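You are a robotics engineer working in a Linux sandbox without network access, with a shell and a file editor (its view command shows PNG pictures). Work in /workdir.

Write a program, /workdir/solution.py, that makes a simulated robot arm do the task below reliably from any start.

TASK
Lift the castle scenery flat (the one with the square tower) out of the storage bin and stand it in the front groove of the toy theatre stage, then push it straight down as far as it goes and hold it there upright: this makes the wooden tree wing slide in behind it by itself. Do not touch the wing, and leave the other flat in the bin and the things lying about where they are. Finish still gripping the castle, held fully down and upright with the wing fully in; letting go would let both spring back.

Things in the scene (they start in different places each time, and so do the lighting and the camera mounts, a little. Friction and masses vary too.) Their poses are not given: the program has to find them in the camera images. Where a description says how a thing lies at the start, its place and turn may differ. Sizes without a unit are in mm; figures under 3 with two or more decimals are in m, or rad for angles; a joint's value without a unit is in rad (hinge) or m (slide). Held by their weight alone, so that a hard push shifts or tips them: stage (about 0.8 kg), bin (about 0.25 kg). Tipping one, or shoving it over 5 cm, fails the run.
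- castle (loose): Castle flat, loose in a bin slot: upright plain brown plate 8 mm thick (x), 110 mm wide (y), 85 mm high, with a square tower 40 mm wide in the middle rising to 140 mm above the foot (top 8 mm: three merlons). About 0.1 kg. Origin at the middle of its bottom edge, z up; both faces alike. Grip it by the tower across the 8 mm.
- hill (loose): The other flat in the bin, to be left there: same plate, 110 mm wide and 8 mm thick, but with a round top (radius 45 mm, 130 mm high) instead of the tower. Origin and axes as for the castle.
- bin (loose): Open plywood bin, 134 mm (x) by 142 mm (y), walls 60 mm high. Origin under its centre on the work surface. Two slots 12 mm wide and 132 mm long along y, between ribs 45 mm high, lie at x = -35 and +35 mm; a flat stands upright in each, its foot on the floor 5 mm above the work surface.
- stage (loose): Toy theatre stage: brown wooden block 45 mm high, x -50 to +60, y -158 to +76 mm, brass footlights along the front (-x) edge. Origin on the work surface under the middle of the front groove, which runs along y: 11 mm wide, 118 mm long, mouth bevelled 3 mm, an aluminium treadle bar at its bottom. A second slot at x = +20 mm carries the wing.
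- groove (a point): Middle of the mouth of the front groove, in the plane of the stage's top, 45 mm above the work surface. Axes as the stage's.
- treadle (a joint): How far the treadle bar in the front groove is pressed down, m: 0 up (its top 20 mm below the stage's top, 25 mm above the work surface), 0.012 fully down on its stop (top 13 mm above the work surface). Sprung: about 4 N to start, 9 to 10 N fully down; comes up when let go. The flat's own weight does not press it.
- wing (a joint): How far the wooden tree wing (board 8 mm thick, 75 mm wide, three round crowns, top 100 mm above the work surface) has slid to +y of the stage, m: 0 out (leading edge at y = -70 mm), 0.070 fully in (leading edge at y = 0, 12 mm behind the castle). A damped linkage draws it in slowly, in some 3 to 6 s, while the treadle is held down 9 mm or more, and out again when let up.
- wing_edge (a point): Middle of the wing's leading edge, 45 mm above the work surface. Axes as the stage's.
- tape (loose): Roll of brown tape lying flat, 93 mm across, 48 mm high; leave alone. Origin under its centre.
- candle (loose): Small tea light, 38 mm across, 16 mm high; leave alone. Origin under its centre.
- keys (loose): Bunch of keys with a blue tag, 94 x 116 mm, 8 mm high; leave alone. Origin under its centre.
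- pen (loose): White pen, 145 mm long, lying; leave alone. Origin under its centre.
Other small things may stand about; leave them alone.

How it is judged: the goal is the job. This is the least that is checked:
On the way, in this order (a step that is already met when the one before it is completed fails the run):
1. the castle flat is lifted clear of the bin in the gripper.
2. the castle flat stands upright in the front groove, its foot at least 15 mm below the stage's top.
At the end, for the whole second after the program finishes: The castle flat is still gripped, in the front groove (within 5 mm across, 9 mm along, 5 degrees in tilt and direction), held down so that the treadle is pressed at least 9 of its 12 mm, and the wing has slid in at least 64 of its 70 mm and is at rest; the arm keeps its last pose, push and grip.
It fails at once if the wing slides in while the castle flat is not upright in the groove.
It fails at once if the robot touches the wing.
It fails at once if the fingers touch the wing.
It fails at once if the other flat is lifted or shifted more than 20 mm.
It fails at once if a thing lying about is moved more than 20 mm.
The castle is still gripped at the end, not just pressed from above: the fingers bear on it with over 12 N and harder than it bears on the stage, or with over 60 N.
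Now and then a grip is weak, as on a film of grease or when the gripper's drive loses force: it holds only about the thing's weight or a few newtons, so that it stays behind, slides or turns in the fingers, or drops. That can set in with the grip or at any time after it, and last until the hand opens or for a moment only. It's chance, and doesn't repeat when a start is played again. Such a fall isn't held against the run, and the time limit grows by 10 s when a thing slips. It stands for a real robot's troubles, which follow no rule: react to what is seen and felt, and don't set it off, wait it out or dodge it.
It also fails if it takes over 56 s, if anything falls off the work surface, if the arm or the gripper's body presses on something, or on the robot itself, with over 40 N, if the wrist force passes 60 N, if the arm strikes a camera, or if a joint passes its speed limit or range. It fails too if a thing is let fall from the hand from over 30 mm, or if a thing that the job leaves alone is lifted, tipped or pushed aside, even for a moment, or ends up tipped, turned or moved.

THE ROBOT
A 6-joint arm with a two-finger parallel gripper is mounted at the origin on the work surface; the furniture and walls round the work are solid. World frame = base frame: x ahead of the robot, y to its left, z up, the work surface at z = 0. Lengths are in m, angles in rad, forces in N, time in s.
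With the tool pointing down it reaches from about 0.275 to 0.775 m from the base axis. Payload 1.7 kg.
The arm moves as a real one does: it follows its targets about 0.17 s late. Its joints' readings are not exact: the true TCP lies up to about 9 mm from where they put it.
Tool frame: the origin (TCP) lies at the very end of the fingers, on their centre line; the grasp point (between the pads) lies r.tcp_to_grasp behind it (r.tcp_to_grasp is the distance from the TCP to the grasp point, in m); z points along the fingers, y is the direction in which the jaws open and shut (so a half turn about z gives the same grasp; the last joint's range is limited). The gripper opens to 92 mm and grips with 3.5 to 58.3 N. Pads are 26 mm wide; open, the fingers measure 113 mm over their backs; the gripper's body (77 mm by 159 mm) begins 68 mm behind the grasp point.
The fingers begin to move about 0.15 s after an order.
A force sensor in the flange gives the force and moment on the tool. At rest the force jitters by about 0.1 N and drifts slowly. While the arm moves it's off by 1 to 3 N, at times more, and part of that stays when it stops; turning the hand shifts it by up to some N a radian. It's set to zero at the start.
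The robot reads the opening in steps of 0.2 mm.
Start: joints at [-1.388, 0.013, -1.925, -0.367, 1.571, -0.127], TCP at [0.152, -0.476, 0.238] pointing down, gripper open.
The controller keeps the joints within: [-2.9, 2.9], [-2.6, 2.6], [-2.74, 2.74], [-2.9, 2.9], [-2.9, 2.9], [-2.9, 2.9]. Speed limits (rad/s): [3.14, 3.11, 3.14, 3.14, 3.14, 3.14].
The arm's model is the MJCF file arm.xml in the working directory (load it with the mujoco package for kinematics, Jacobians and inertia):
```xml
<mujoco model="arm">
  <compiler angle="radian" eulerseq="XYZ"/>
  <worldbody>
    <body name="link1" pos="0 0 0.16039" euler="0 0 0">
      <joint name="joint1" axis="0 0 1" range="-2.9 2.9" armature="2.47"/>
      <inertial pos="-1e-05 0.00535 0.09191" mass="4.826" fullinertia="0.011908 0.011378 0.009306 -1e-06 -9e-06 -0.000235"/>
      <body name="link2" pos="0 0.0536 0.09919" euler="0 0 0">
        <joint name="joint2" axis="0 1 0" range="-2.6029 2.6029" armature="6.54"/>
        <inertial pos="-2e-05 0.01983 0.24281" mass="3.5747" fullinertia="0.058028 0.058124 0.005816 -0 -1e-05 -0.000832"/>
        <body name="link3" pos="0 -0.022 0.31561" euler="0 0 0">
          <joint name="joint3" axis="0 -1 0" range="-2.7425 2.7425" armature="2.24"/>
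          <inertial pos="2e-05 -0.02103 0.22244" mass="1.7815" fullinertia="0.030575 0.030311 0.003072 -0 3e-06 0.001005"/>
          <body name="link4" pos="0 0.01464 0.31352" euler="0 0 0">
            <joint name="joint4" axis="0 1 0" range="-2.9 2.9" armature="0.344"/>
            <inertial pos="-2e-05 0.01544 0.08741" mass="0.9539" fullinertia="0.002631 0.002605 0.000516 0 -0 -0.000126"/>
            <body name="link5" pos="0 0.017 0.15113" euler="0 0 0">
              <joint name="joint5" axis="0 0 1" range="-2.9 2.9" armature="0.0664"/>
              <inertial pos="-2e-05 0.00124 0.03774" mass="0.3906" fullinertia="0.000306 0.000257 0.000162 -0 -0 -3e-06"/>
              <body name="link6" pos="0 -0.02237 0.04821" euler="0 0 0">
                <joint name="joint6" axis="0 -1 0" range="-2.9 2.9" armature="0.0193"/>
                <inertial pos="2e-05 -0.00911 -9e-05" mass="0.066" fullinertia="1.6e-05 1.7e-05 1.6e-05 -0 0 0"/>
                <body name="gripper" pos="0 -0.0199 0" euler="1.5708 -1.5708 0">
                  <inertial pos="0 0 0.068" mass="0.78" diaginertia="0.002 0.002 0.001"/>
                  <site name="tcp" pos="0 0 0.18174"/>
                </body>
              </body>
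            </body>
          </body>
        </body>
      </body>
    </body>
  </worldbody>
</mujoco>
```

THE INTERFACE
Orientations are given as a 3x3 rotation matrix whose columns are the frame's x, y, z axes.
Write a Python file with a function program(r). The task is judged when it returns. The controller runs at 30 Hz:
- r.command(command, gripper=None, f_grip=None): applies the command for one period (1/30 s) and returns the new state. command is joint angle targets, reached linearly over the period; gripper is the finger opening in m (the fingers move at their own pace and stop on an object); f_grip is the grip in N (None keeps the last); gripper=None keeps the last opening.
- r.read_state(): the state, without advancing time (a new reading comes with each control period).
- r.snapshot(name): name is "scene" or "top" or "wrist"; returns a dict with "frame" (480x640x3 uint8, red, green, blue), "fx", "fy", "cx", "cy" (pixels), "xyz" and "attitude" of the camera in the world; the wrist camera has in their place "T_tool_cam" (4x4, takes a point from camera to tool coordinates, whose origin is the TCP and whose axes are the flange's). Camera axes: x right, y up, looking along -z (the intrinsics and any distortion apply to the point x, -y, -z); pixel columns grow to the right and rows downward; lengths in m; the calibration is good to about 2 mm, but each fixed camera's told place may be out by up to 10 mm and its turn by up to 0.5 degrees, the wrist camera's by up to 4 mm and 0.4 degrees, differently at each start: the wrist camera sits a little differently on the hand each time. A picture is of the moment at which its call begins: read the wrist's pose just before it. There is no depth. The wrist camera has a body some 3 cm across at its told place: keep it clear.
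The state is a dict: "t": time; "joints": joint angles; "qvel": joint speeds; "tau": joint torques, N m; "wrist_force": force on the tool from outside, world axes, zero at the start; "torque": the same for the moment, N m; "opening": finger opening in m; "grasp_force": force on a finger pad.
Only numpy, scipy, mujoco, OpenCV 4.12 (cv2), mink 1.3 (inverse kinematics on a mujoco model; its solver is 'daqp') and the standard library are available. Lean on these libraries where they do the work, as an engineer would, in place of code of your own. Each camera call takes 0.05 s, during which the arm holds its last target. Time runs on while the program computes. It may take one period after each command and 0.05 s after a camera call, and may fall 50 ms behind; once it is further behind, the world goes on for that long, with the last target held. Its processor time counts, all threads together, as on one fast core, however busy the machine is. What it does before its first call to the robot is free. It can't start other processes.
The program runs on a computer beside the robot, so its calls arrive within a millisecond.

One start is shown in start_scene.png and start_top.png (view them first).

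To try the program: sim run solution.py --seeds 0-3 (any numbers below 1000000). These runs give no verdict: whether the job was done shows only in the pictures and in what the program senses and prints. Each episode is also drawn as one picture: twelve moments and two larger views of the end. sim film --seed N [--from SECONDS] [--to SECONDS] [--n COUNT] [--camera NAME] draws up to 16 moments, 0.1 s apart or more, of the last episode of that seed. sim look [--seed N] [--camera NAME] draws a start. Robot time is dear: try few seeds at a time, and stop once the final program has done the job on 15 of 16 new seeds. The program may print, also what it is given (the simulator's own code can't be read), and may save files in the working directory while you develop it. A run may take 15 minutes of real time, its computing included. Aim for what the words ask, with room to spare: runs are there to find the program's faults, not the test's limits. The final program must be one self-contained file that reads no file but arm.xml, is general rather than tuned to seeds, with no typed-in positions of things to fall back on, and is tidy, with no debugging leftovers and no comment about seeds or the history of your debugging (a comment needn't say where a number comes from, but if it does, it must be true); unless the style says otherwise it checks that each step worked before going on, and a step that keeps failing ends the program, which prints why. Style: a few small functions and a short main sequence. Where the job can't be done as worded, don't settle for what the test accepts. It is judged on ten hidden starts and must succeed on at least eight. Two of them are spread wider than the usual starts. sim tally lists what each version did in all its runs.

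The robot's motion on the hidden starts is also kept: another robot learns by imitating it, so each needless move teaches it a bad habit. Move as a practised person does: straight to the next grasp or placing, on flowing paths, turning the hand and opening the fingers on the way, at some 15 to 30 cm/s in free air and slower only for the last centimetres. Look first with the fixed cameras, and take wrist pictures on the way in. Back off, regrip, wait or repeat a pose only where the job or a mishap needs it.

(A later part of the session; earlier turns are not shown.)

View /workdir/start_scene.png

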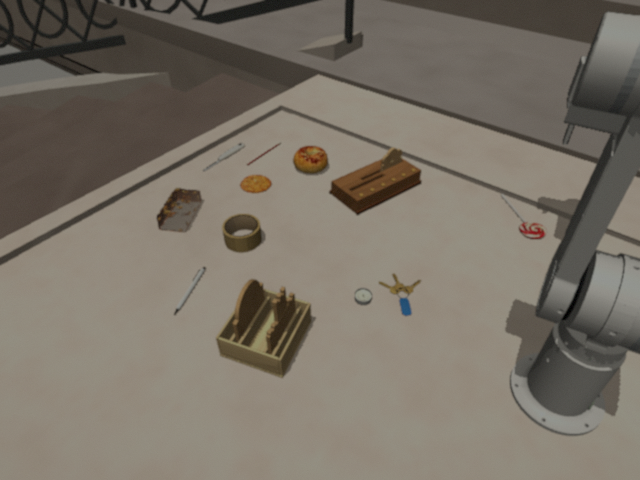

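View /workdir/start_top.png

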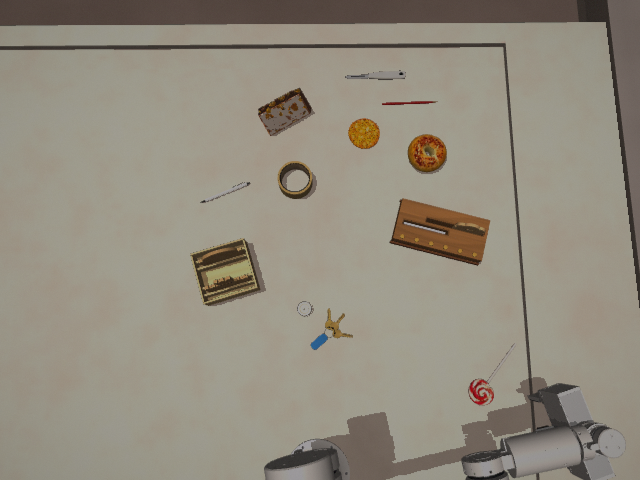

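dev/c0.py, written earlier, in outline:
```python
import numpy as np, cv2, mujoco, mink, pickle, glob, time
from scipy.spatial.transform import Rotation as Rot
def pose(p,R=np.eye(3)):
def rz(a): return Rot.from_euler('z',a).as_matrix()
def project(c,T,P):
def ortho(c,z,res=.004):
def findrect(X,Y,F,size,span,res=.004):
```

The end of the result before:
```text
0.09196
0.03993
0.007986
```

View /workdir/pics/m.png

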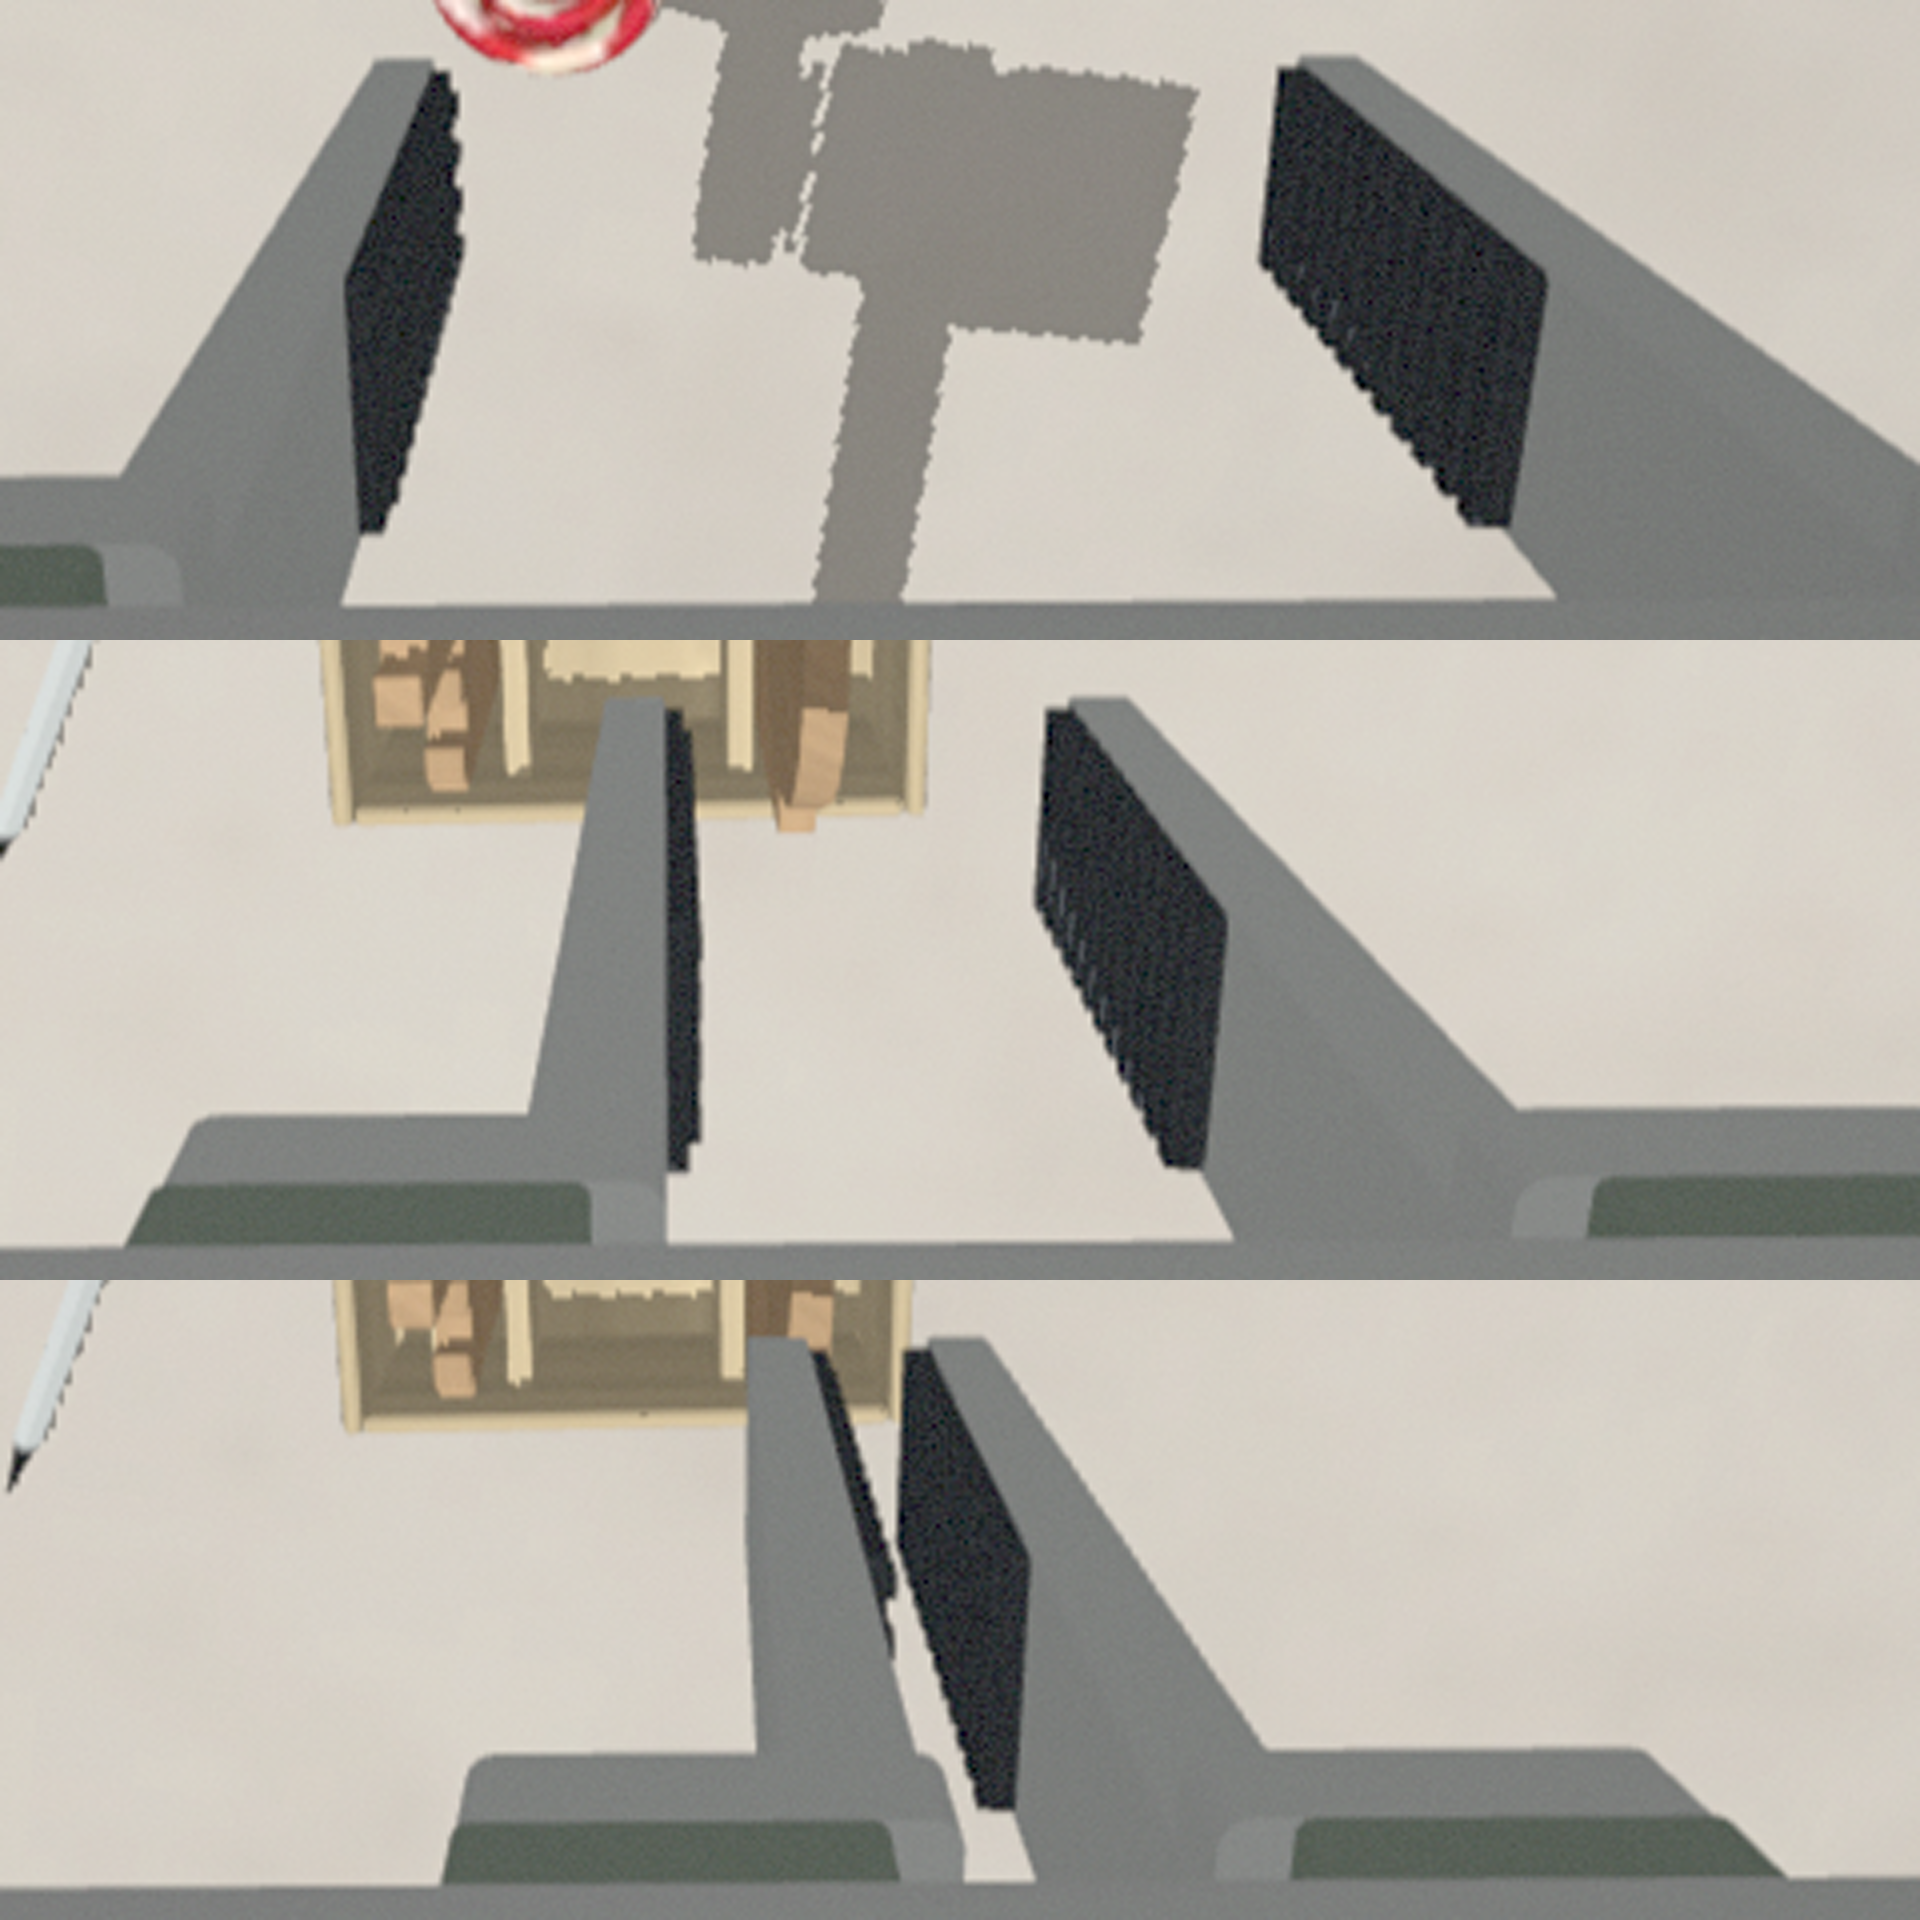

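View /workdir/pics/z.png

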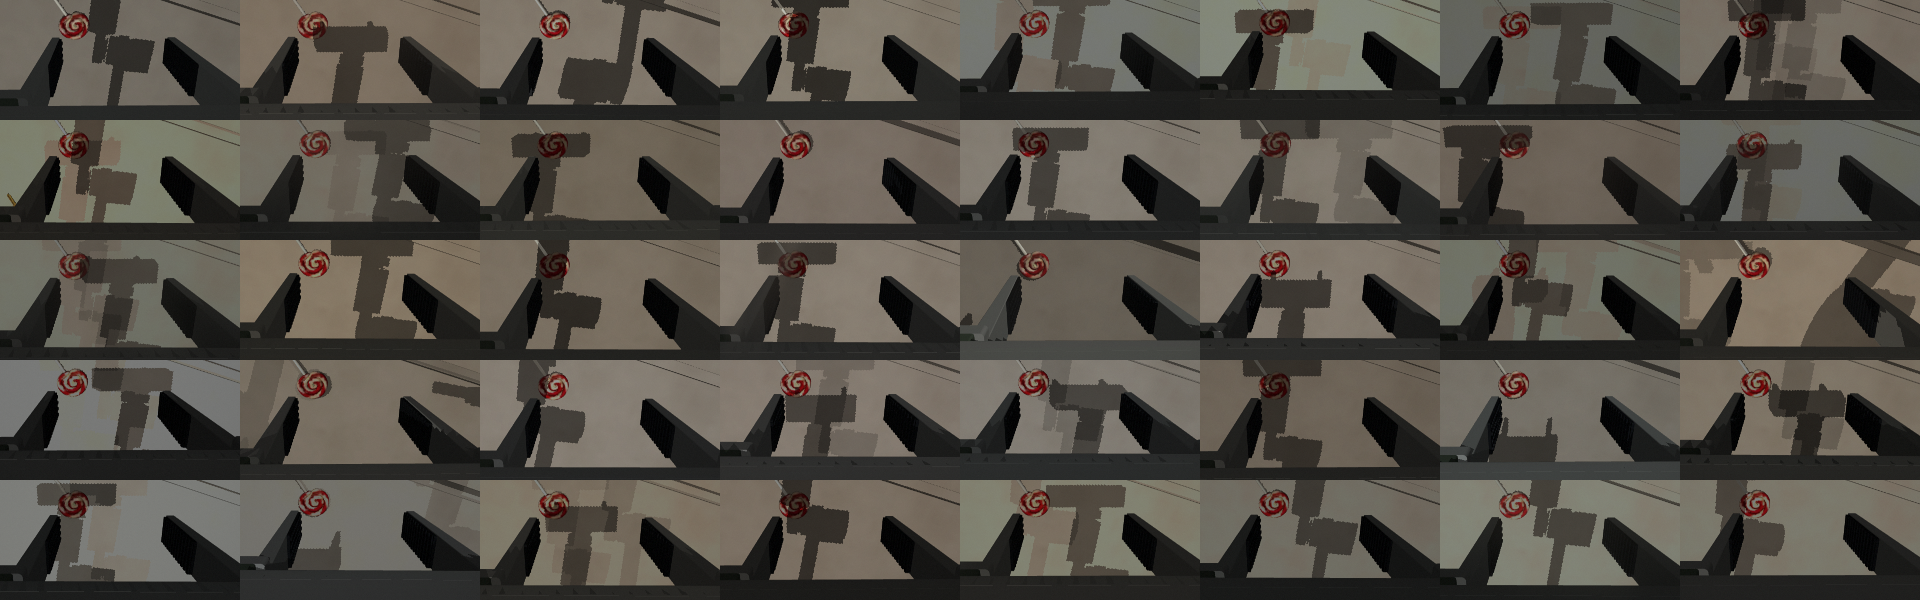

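```bash
cd /workdir; cat > dev/meas.py <<'E'
import pickle,cv2,numpy as np,sys
sys.path.insert(0,'dev')
from c0 import *
from scipy.optimize import least_squares
pics,log=pickle.load(open('data/ex_0.347.pkl','rb'))
c=pics[2];Tc=np.array(c['T_tool_cam'])
# mean pad corner positions over the starts: align by threshold
def back(c,T,uv,ax,val):
    d=T[:3,:3]@np.array([(uv[0]-c['cx'])/c['fx'],-(uv[1]-c['cy'])/c['fy'],-1]);return T[:3,3]+d*(val-T[ax,3])/d[ax]
ms=[]
for s in range(40):
    f=cv2.imread(f'data/look/wrist_{s}.png').astype('f4').mean(2)
    ms.append(f)
print([ (round(f[330,480:490].mean()),round(f[330,545:555].mean())) for f in ms])
# stage: pose from the four top corners, then ortho views
c=pics[14];uv=np.array([[122,682],[569,678],[533,1557],[161,1560]],float);uv[:,1]-=660;uv=(uv+.5)/3-.5+[220,10]
P=np.array([[.06,-.158,.045],[-.05,-.158,.045],[-.05,.076,.045],[.06,.076,.045]])
T=c['tool']@Tc
def W(p):return pose(p[:3],rz(p[3]))
f=lambda p:(project(c,np.linalg.inv(W(p))@T,P)-uv).ravel()
r=least_squares(f,[.5,-.22,0,-.3]);print(r.x,r.fun);Ts=np.linalg.inv(W(r.x))@T;print(Ts[:3,3])
def q(x,y,z):return np.round(back(c,Ts,((x+.5)/3-.5+220,(y-660+.5)/3-.5+10),2,z)*1000,1)
for p in [(527,771),(521,933),(516,1086),(511,1228),(506,1363),(504,771),(550,771)]:print('light',q(*p,.047))
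for p in [(344,1091),(374,1091),(350,1460),(377,1450)]:print('treadle',q(*p,.025))
for p in [(273,1286),(307,1286),(273,1050),(307,1050)]:print('slot',q(*p,.0),q(*p,.01),q(*p,.045))
for p in [(270,707),(305,707),(290,790),(290,1050)]:print('wing',q(*p,.07),q(*p,.09))
for p in [(115,715),(154,1520)]:print('plinth',q(*p,.008))
# side views of the flats and wing from the fixed camera
o=[]
for i in (1,16):
  f=pics[i]['frame'][...,::-1];o.append(np.hstack([cv2.resize(f[y:y+120,x:x+120],None,fx=7,fy=7,interpolation=cv2.INTER_CUBIC) for x,y in ((190,230),(325,140))]))
cv2.imwrite('pics/m.png',np.vstack(o))
E
python dev/meas.py
```

View /workdir/pics/m.png

```text
[(5, 38), (20, 51), (4, 32), (5, 38), (13, 27), (3, 22), (3, 22), (2, 22), (4, 30), (12, 26), (5, 40), (6, 35), (4, 30), (14, 40), (18, 34), (13, 30), (19, 31), (5, 31), (5, 34), (5, 36), (5, 58), (3, 33), (2, 28), (10, 36), (2, 21), (4, 39), (5, 40), (4, 31), (3, 35), (4, 31), (5, 64), (5, 21), (3, 25), (3, 19), (4, 38), (4, 26), (4, 27), (4, 26), (19, 31), (4, 25)]
[ 0.52820118 -0.21823103  0.00778954 -0.33583488] [-0.12745735  0.39334802  0.38785457 -0.3165044  -0.32430934 -0.25239518
  0.00928421  0.16017647]
[ 0.01897005 -0.0707111   0.35424949]
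light [ -39.9 -136.6   47. ]
light [-39.8 -98.6  47. ]
light [-39.9 -60.3  47. ]
light [-39.9 -22.4  47. ]
light [-39.9  15.9  47. ]
light [ -34.1 -136.7   47. ]
light [ -45.6 -136.6   47. ]
treadle [  4.7 -58.8  25. ]
treadle [ -3.8 -58.7  25. ]
treadle [ 3.  52.5 25. ]
treadle [-5.3 49.4 25. ]
slot [26.3  2.7  0. ] [26.1  0.6 10. ] [25.4 -6.6 45. ]
slot [15.5  2.8  0. ] [15.6  0.7 10. ] [15.9 -6.5 45. ]
slot [ 25.1 -70.3   0. ] [ 24.9 -70.3  10. ] [ 24.3 -70.3  45. ]
slot [ 14.8 -70.1   0. ] [ 14.9 -70.2  10. ] [ 15.3 -70.2  45. ]
wing [  23.3 -145.7   70. ] [  23.  -140.4   90. ]
wing [  15.4 -145.6   70. ] [  15.6 -140.3   90. ]
wing [  19.  -128.4   70. ] [  19.  -124.3   90. ]
wing [ 19.8 -70.3  70. ] [ 19.7 -70.3  90. ]
plinth [  67.1 -160.6    8. ]
plinth [66.6 79.1  8. ]
```

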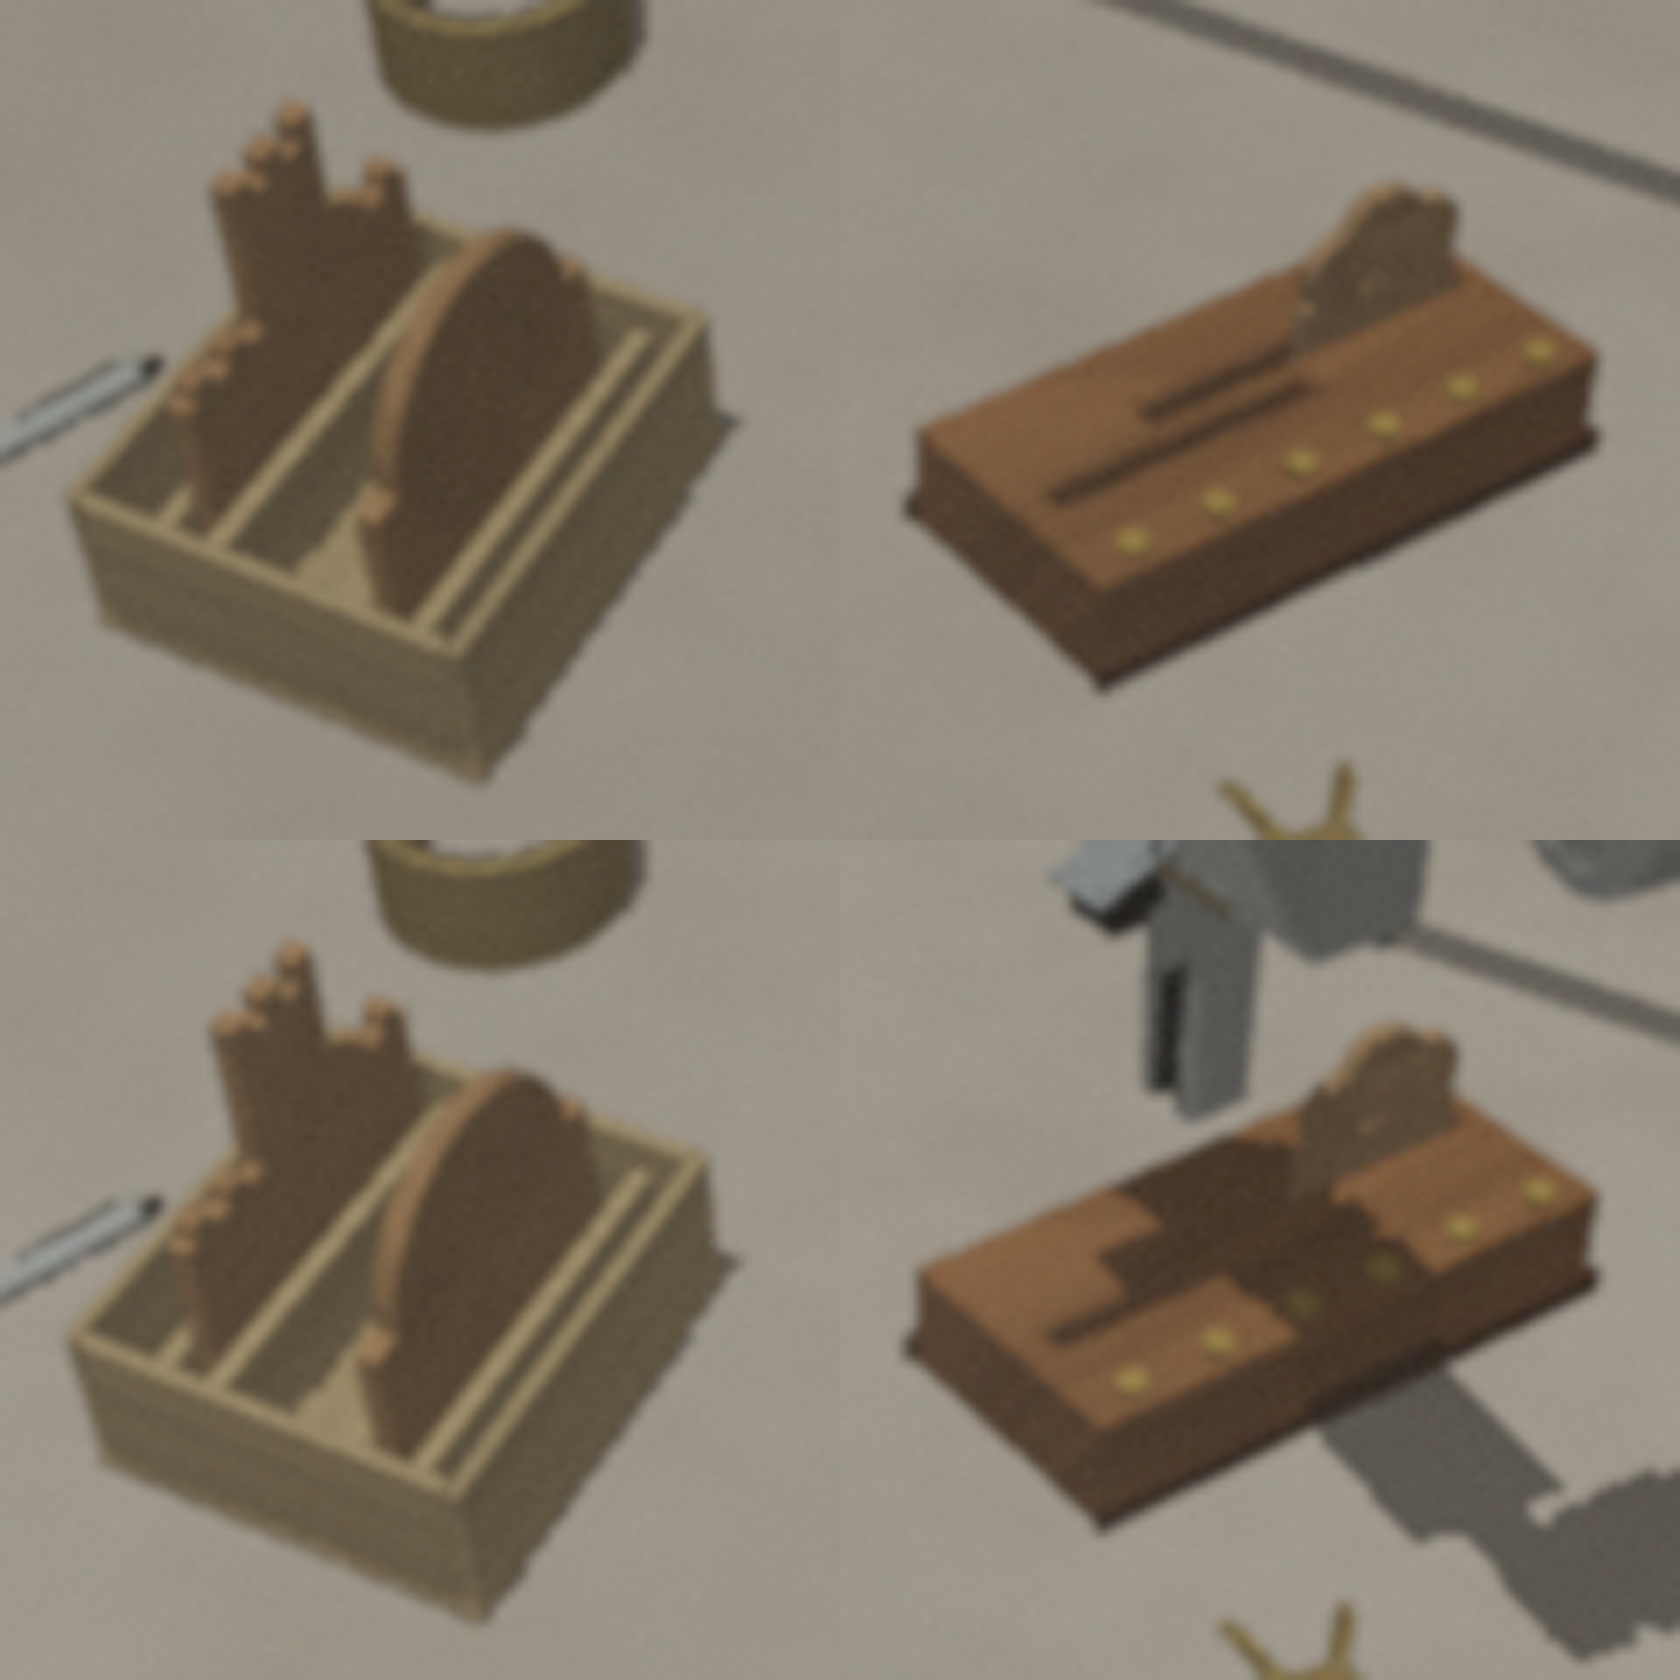

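```bash
cd /workdir; cat > dev/vis.py <<'E'
import itertools

import cv2
import mink
import mujoco
import numpy as np
from scipy.spatial.transform import Rotation

MM = 0.001


def pose(position=(0, 0, 0), turn=(0, 0, 0)):
    """4x4 pose from a position and a rotation vector."""
    T = np.eye(4)
    T[:3, :3], T[:3, 3] = Rotation.from_rotvec(turn).as_matrix(), position
    return T


def apply(T, points):
    return points @ T[:3, :3].T + T[:3, 3]


def yaw_of(T):
    return np.arctan2(-T[0, 1], T[1, 1])


inv = np.linalg.inv

# Look of each material: log(red/green), log(green/blue), log(brightness), against the table's.
LOOK = {"table": (0, 0, 0), "ply": (.13, .27, 0), "flat": (.30, .30, 0), "stage": (.42, .45, 0),
        "wing": (.24, .27, 0), "brass": (.17, .80, 0), "grey": (-.05, -.06, 0), "pad": (-.05, -.06, -1)}


def box(look, x, y, z):
    """A block given by its extents in mm."""
    return look, "box", np.mean([x, y, z], 1) * MM, np.abs(np.diff([x, y, z]).ravel()) / 2 * MM


def disc(look, y, z, radius, x=0):
    return look, "cylinder", np.array([x, y, z]) * MM, np.array([4, radius, radius]) * MM


def finger(side):
    return [box("pad", (-12, 12), (0, side * 2.7), (-40, 0)),
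            box("grey", (-13.2, 13.2), (side * 2.7, side * 9), (-80, 0))]


PLATE = box("flat", (-4, 4), (-55, 55), (0, 85))
SHAPES = {
    "castle": [PLATE, box("flat", (-4, 4), (-20, 20), (85, 132))]
    + [box("flat", (-4, 4), (y - 4.5, y + 4.5), (132, 140)) for y in (-15.5, 0, 15.5)]
    + [box("flat", (-4, 4), (y - 4.5, y + 4.5), (85, 93)) for y in (-50.5, -34, 34, 50.5)],
    "hill": [PLATE, disc("flat", 0, 85, 45)],
    "bin": [box("ply", (-67, 67), (-71, 71), (0, 5))]
    + [box("ply", (s * 62, s * 67), (-71, 71), (0, 60)) for s in (-1, 1)]
    + [box("ply", (-67, 67), (s * 66, s * 71), (0, 60)) for s in (-1, 1)]
    + [box("ply", (x - 2, x + 2), (-66, 66), (5, 45)) for x in (-43, -27, 27, 43)],
    "stage": [box("stage", x, y, (0, 45)) for x, y in (
        ((-50, -5.5), (-158, 76)), ((5.5, 14.5), (-158, 76)), ((25.5, 60), (-158, 76)), ((-5.5, 5.5), (-158, -59)),
        ((-5.5, 5.5), (59, 76)), ((14.5, 25.5), (-158, -148)), ((14.5, 25.5), (3, 76)))]
    + [box("stage", x, (-161, 79), (0, 8)) for x in ((-53, -50), (60, 64))]
    + [box("stage", (-53, 64), y, (0, 8)) for y in ((-161, -158), (76, 79))]
    + [box("grey", (-4.7, 4.7), (-58, 58), (20, 25))],
    "wing": [box("wing", (16, 24), (-145, -70), (10, 75)), disc("wing", -107.5, 77, 23, x=20)],
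    "left": finger(-1), "right": finger(1),
    "palm": [box("grey", (-20, 20), (-80, 80), (-150, -79))],
}


def edge_points(part, step=3 * MM):
    """Points along a part's edges, and the edges' directions there."""
    _, kind, centre, half = part
    if kind == "cylinder":
        a = np.arange(0, 2 * np.pi, step / half[1])
        rims = [np.c_[a * 0 + side, np.cos(a), np.sin(a)] for side in (-1, 1)]
        return centre + np.vstack(rims) * half, np.tile(np.c_[a * 0, -np.sin(a), np.cos(a)], (2, 1))
    points, along = [], []
    for axis, a, b in itertools.product(range(3), (-1, 1), (-1, 1)):
        n = int(np.ceil(2 * half[axis] / step))
        for u in (2 * np.arange(n) + 1) / n - 1:
            points.append(np.roll([u, a, b], axis))
            along.append(np.eye(3)[axis])
    return centre + np.array(points) * half, np.array(along)


class View:
    """One picture with its camera's pose, turned into shadow-proof colour ratios."""

    def __init__(self, shot, T):
        self.T, self.focal, self.centre = T, np.array([shot["fx"], -shot["fy"]]), np.array([shot["cx"], shot["cy"]])
        logs = cv2.log(cv2.GaussianBlur(shot["frame"].astype(np.float32), (3, 3), 0) + 5)
        self.looks = cv2.transform(logs, np.array([[1, -1, 0], [0, 1, -1], [0, .3, 0]]))

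    def project(self, points):
        p = apply(inv(self.T), points)
        return self.centre + self.focal * p[..., :2] / np.maximum(-p[..., 2:], MM)

    def rays(self, pixels):
        d = np.c_[(pixels - self.centre) / self.focal, -np.ones(len(pixels))] @ self.T[:3, :3].T
        return d / np.linalg.norm(d, axis=1, keepdims=True)

    def sample(self, pixels):
        return cv2.remap(self.looks, pixels.astype(np.float32), None, cv2.INTER_LINEAR,
                         borderMode=cv2.BORDER_REPLICATE)


class Scene:
    """Where the things are believed to be; poses are refined by matching their outlines to pictures."""

    def __init__(self):
        spec, looks = mujoco.MjSpec(), []
        for name, parts in SHAPES.items():
            body = spec.worldbody.add_body(name=name, mocap=True)
            for look, kind, centre, half in parts:
                if kind == "box":
                    body.add_geom(type=mujoco.mjtGeom.mjGEOM_BOX, pos=centre, size=half)
                else:
                    body.add_geom(type=mujoco.mjtGeom.mjGEOM_CYLINDER, pos=centre, size=half[[1, 0, 2]],
                                  quat=[1, 0, 1, 0])
                looks.append(LOOK[look])
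        self.model, self.looks = spec.compile(), np.array(looks + [LOOK["table"]])
        self.data = mujoco.MjData(self.model)
        self.edges = {name: [np.vstack(a) for a in zip(*map(edge_points, parts))] for name, parts in SHAPES.items()}
        self.at = {name: pose((0, 0, -1)) for name in SHAPES}

    def cast(self, view, pixels):
        """The part seen at each pixel (-1: the table) and its distance."""
        n = len(pixels)
        part, distance = np.empty(n, np.int32), np.empty(n)
        mujoco.mj_multiRay(self.model, self.data, view.T[:3, 3].copy(), view.rays(pixels).ravel(), None, 1, -1,
                           part, distance, None, n, 10)
        return part, np.where(part < 0, np.inf, distance)

    def outline(self, name, view):
        """A thing's visible edge points where the colour changes: points, image normals, expected change."""
        for i, T in enumerate(self.at.values()):
            self.data.mocap_pos[i] = T[:3, 3]
            mujoco.mju_mat2Quat(self.data.mocap_quat[i], T[:3, :3].ravel())
        mujoco.mj_kinematics(self.model, self.data)
        mujoco.mj_comPos(self.model, self.data)
        points, along = self.edges[name]
        world = apply(self.at[name], points)
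        pixels = view.project(world)
        keep = np.flatnonzero(((pixels > 4) & (pixels < (635, 475))).all(1))
        keep = keep[self.cast(view, pixels[keep])[1] > np.linalg.norm(world[keep] - view.T[:3, 3], axis=1) - MM]
        points, pixels = points[keep], pixels[keep]
        normal = (view.project(apply(self.at[name], points + along[keep] * MM)) - pixels) @ [[0, 1], [-1, 0]]
        normal /= np.linalg.norm(normal, axis=1, keepdims=True) + 1e-9
        ahead, behind = (self.cast(view, pixels + s * normal)[0] for s in (.3, -.3))
        change = self.looks[ahead] - self.looks[behind]
        keep = np.linalg.norm(change, axis=1) > .1
        return points[keep], normal[keep], change[keep]

    def fit(self, name, view, spread, reaches, pivot=(0, 0, 0)):
        """Refine a pose. spread: its doubt along (mm) and about (degrees) the thing's axes through pivot;
        reaches: search distance in pixels for each round. Returns the share of the outline that matches."""
        spread = np.r_[np.array(spread[:3]) * MM, np.radians(spread[3:])] + 1e-9
        start, x, share = self.at[name] @ pose(pivot), np.zeros(6), 0.
        for i, reach in enumerate(reaches):
            if i in (0, len(reaches) - 1):
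                points, normal, change = self.outline(name, view)
            if len(points) < 12:
                return 0.
            world = apply(self.at[name], points)
            pixels = view.project(world)
            gap, found = find_edges(view, pixels, normal, change, reach)
            axes = self.at[name][:3, :3].T
            motions = [world * 0 + a for a in axes] + [np.cross(a, world - apply(self.at[name], np.array(pivot))) for a in axes]
            J = np.stack([((view.project(world + 1e-5 * m) - pixels) * normal).sum(1) / 1e-5 for m in motions], 1)
            step = np.zeros(6)
            for scale in np.geomspace(reach, max(.7, reach / 8), 5):
                weight = found / (1 + ((gap - J @ step) / scale) ** 2) ** 2 / 2
                step = np.linalg.solve(J.T * weight @ J + np.diag(spread ** -2), J.T * weight @ gap - x / spread ** 2)
            x += step
            self.at[name] = start @ pose(x[:3], x[3:]) @ pose(np.negative(pivot))
            share = np.mean(found & (abs(gap - J @ step) < 1.2))
        return share


def find_edges(view, pixels, normal, change, reach):
    """How far along each normal the expected change of colour lies, and whether there is one."""
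    offsets = np.arange(-reach - 2, reach + 3)
    looks = view.sample(pixels[:, None] + offsets[:, None] * normal[:, None])
    profile = np.einsum("nkc,nc->nk", looks, change / (change ** 2).sum(1, keepdims=True))
    rise = profile[:, 2:] - profile[:, :-2]
    best = (rise[:, 1:-1] * (1 - .4 * (offsets[2:-2] / reach) ** 2)).argmax(1)
    before, peak, after = (rise[np.arange(len(rise)), best + k] for k in range(3))
    shift = np.clip((after - before) / np.maximum(4 * peak - 2 * before - 2 * after, 1e-6), -.5, .5)
    return best - reach + shift, peak > .2
E
cat > dev/t1.py <<'E'
import sys,pickle,time;sys.path.insert(0,'dev')
from vis import *
import c0
pics,log=pickle.load(open('data/ex_0.347.pkl','rb'))
def draw(sc,v,f,names,z=3,crop=None):
    im=cv2.resize((255*(f[...,::-1]/180.)**.6).clip(0,255).astype('u1'),None,fx=z,fy=z,interpolation=cv2.INTER_CUBIC)
    for n,col in zip(names,[(0,255,0),(0,0,255),(255,0,0),(255,255,0),(255,0,255)]):
        for u in v.project(apply(sc.at[n],sc.outline(n,v)[0])): cv2.circle(im,tuple(np.round((u+.5)*z-.5).astype(int)),1,col,-1)
    if crop: x,y,w,h=crop;im=im[y*z:(y+h)*z,x*z:(x+w)*z]
    return im
def show(T):return np.round(T[:3,3]*1000,1),np.round(Rotation.from_matrix(T[:3,:3]).as_rotvec(degrees=True),2)
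if __name__=='__main__':
  sc=Scene();print({k:len(v[0]) for k,v in sc.edges.items()});s,b,_,_=c0.coarse(pics[0]);o=[]
  for i in (0,1,10,11,12,5,6,14):
    c=pics[i]
    if 'xyz' in c:T=np.eye(4);T[:3,:3]=c['attitude'];T[:3,3]=c['xyz']
    else:
        T=c['tool']@np.array(c['T_tool_cam']);g=c['state']['opening']/2
        sc.at['left']=c['tool']@pose((0,-g,0));sc.at['right']=c['tool']@pose((0,g,0));sc.at['palm']=c['tool']
    t=time.process_time();v=View(c,T);t1=time.process_time()-t
    R=(12,4,2) if i<2 else (35,8,3)
    if i in(0,1,5,6,14):
        sc.at['wing']=sc.at['stage']=pose((s[1],s[2],0),(0,0,s[3]))@pose((-.005,.041,0))
        t=time.process_time();q=sc.fit('stage',v,(20,20,.1 if i<2 else 10,.1,.1,5),R);sc.at['wing']=sc.at['stage'];print(i,'stage',q,show(sc.at['stage']),t1,time.process_time()-t)
    if i in(0,1,10,11,12):
        def pl():sc.at['castle']=sc.at['bin']@pose((.035,0,.005));sc.at['hill']=sc.at['bin']@pose((-.035,0,.005))
        sc.at['bin']=pose((b[1],b[2],0),(0,0,b[3]));pl()
        t=time.process_time();q=sc.fit('bin',v,(20,20,.1 if i<2 else 10,.1,.1,5),R);print(i,'bin',q,show(sc.at['bin']),time.process_time()-t);pl()
        for n in('castle','hill'):
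            t=time.process_time();q=sc.fit(n,v,(1.5,8,.3,.1,1,1),(6,3,2) if i<2 else (15,5,3));print(i,n,q,show(inv(sc.at['bin'])@sc.at[n]),time.process_time()-t)
    crop={0:(180,170,210,105),1:(200,140,210,210),11:(200,120,210,210),12:(200,135,210,210),6:(220,20,210,210),14:(220,110,210,210)}.get(i)
    if crop:o.append(cv2.resize(draw(sc,v,c['frame'],['bin','castle','hill','stage','right'],3,crop),(630,630)))
  cv2.imwrite('pics/m.png',np.vstack([np.hstack(o[:3]),np.hstack(o[3:])]))
E
python dev/t1.py
```

View /workdir/pics/m.png

```text
{'castle': 688, 'hill': 466, 'bin': 2436, 'stage': 3016, 'wing': 298, 'left': 248, 'right': 248, 'palm': 368}
0 stage 0.7901234567901234 (array([ 526.7, -222.4,   -0. ]), array([-0.000e+00, -1.000e-02, -1.967e+01])) 0.0016822709999999574 0.008284712999999888
0 bin 0.9904214559386973 (array([585.8, 189.1,  -0. ]), array([ 1.00e-02, -0.00e+00,  1.03e+01])) 0.006433412000000027
0 castle 0.89937106918239 (array([35.1, -5.7,  5. ]), array([ 0.  ,  0.15, -0.73])) 0.0032635110000001077
0 hill 1.0 (array([-35.1,   5.7,   5. ]), array([-0.  , -0.31, -0.81])) 0.002571890999999882
1 stage 0.4856115107913669 (array([ 514.7, -225.7,   -0. ]), array([ 1.000e-02,  0.000e+00, -1.965e+01])) 0.0016024409999999545 0.006842001999999958
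1 bin 0.7356020942408377 (array([572.3, 184.3,  -0. ]), array([ 0.  , -0.  , 10.16])) 0.006196223000000112
1 castle 0.7518796992481203 (array([34.3, -3.5,  5. ]), array([ 0.  , -0.93,  0.5 ])) 0.0032560409999999873
1 hill 1.0 (array([-35.7,   7.7,   5. ]), array([-0.  , -0.24,  0.26])) 0.002697830999999873
10 bin 0.9608938547486033 (array([581.4, 192. ,   5.5]), array([-2.000e-02, -1.000e-02,  1.083e+01])) 0.00708427300000003
10 castle 0.8913043478260869 (array([35.7, -5.2,  5. ]), array([-0.03, -0.87, -1.09])) 0.003555521000000006
10 hill 1.0 (array([-35.2,   5.7,   5. ]), array([ 0.01, -0.6 , -0.19])) 0.0030835620000000397
11 bin 0.9757412398921833 (array([581.4, 191.9,   5.7]), array([-2.000e-02, -1.000e-02,  1.073e+01])) 0.00613812299999994
11 castle 0.8823529411764706 (array([35.6, -5.3,  5. ]), array([-0.04, -0.87, -1.19])) 0.003531221000000029
11 hill 0.9908256880733946 (array([-34.6,   5.4,   5. ]), array([ 0.01, -0.85, -0.02])) 0.0028680410000001544
12 bin 0.961139896373057 (array([581.1, 191.8,   6. ]), array([-2.000e-02, -1.000e-02,  1.073e+01])) 0.006439843000000112
12 castle 0.8985507246376812 (array([35.7, -5.2,  5.1]), array([-0.04, -0.9 , -1.05])) 0.003585210999999866
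12 hill 1.0 (array([-34.6,   5.4,   5. ]), array([ 0.01, -0.9 ,  0.01])) 0.0028599709999999057
5 stage 0.9159090909090909 (array([ 529.4, -219. ,    7.5]), array([ -0.02,  -0.03, -19.14])) 0.0010252099999998876 0.007574162999999912
6 stage 0.9203539823008849 (array([ 529.3, -219. ,    7.5]), array([-2.000e-02, -1.000e-02, -1.898e+01])) 0.0010504110000000288 0.007145532999999871
14 stage 0.8753315649867374 (array([ 529.2, -218.6,    8.5]), array([ -0.02,  -0.  , -19.18])) 0.001078949999999912 0.007523902999999832
```

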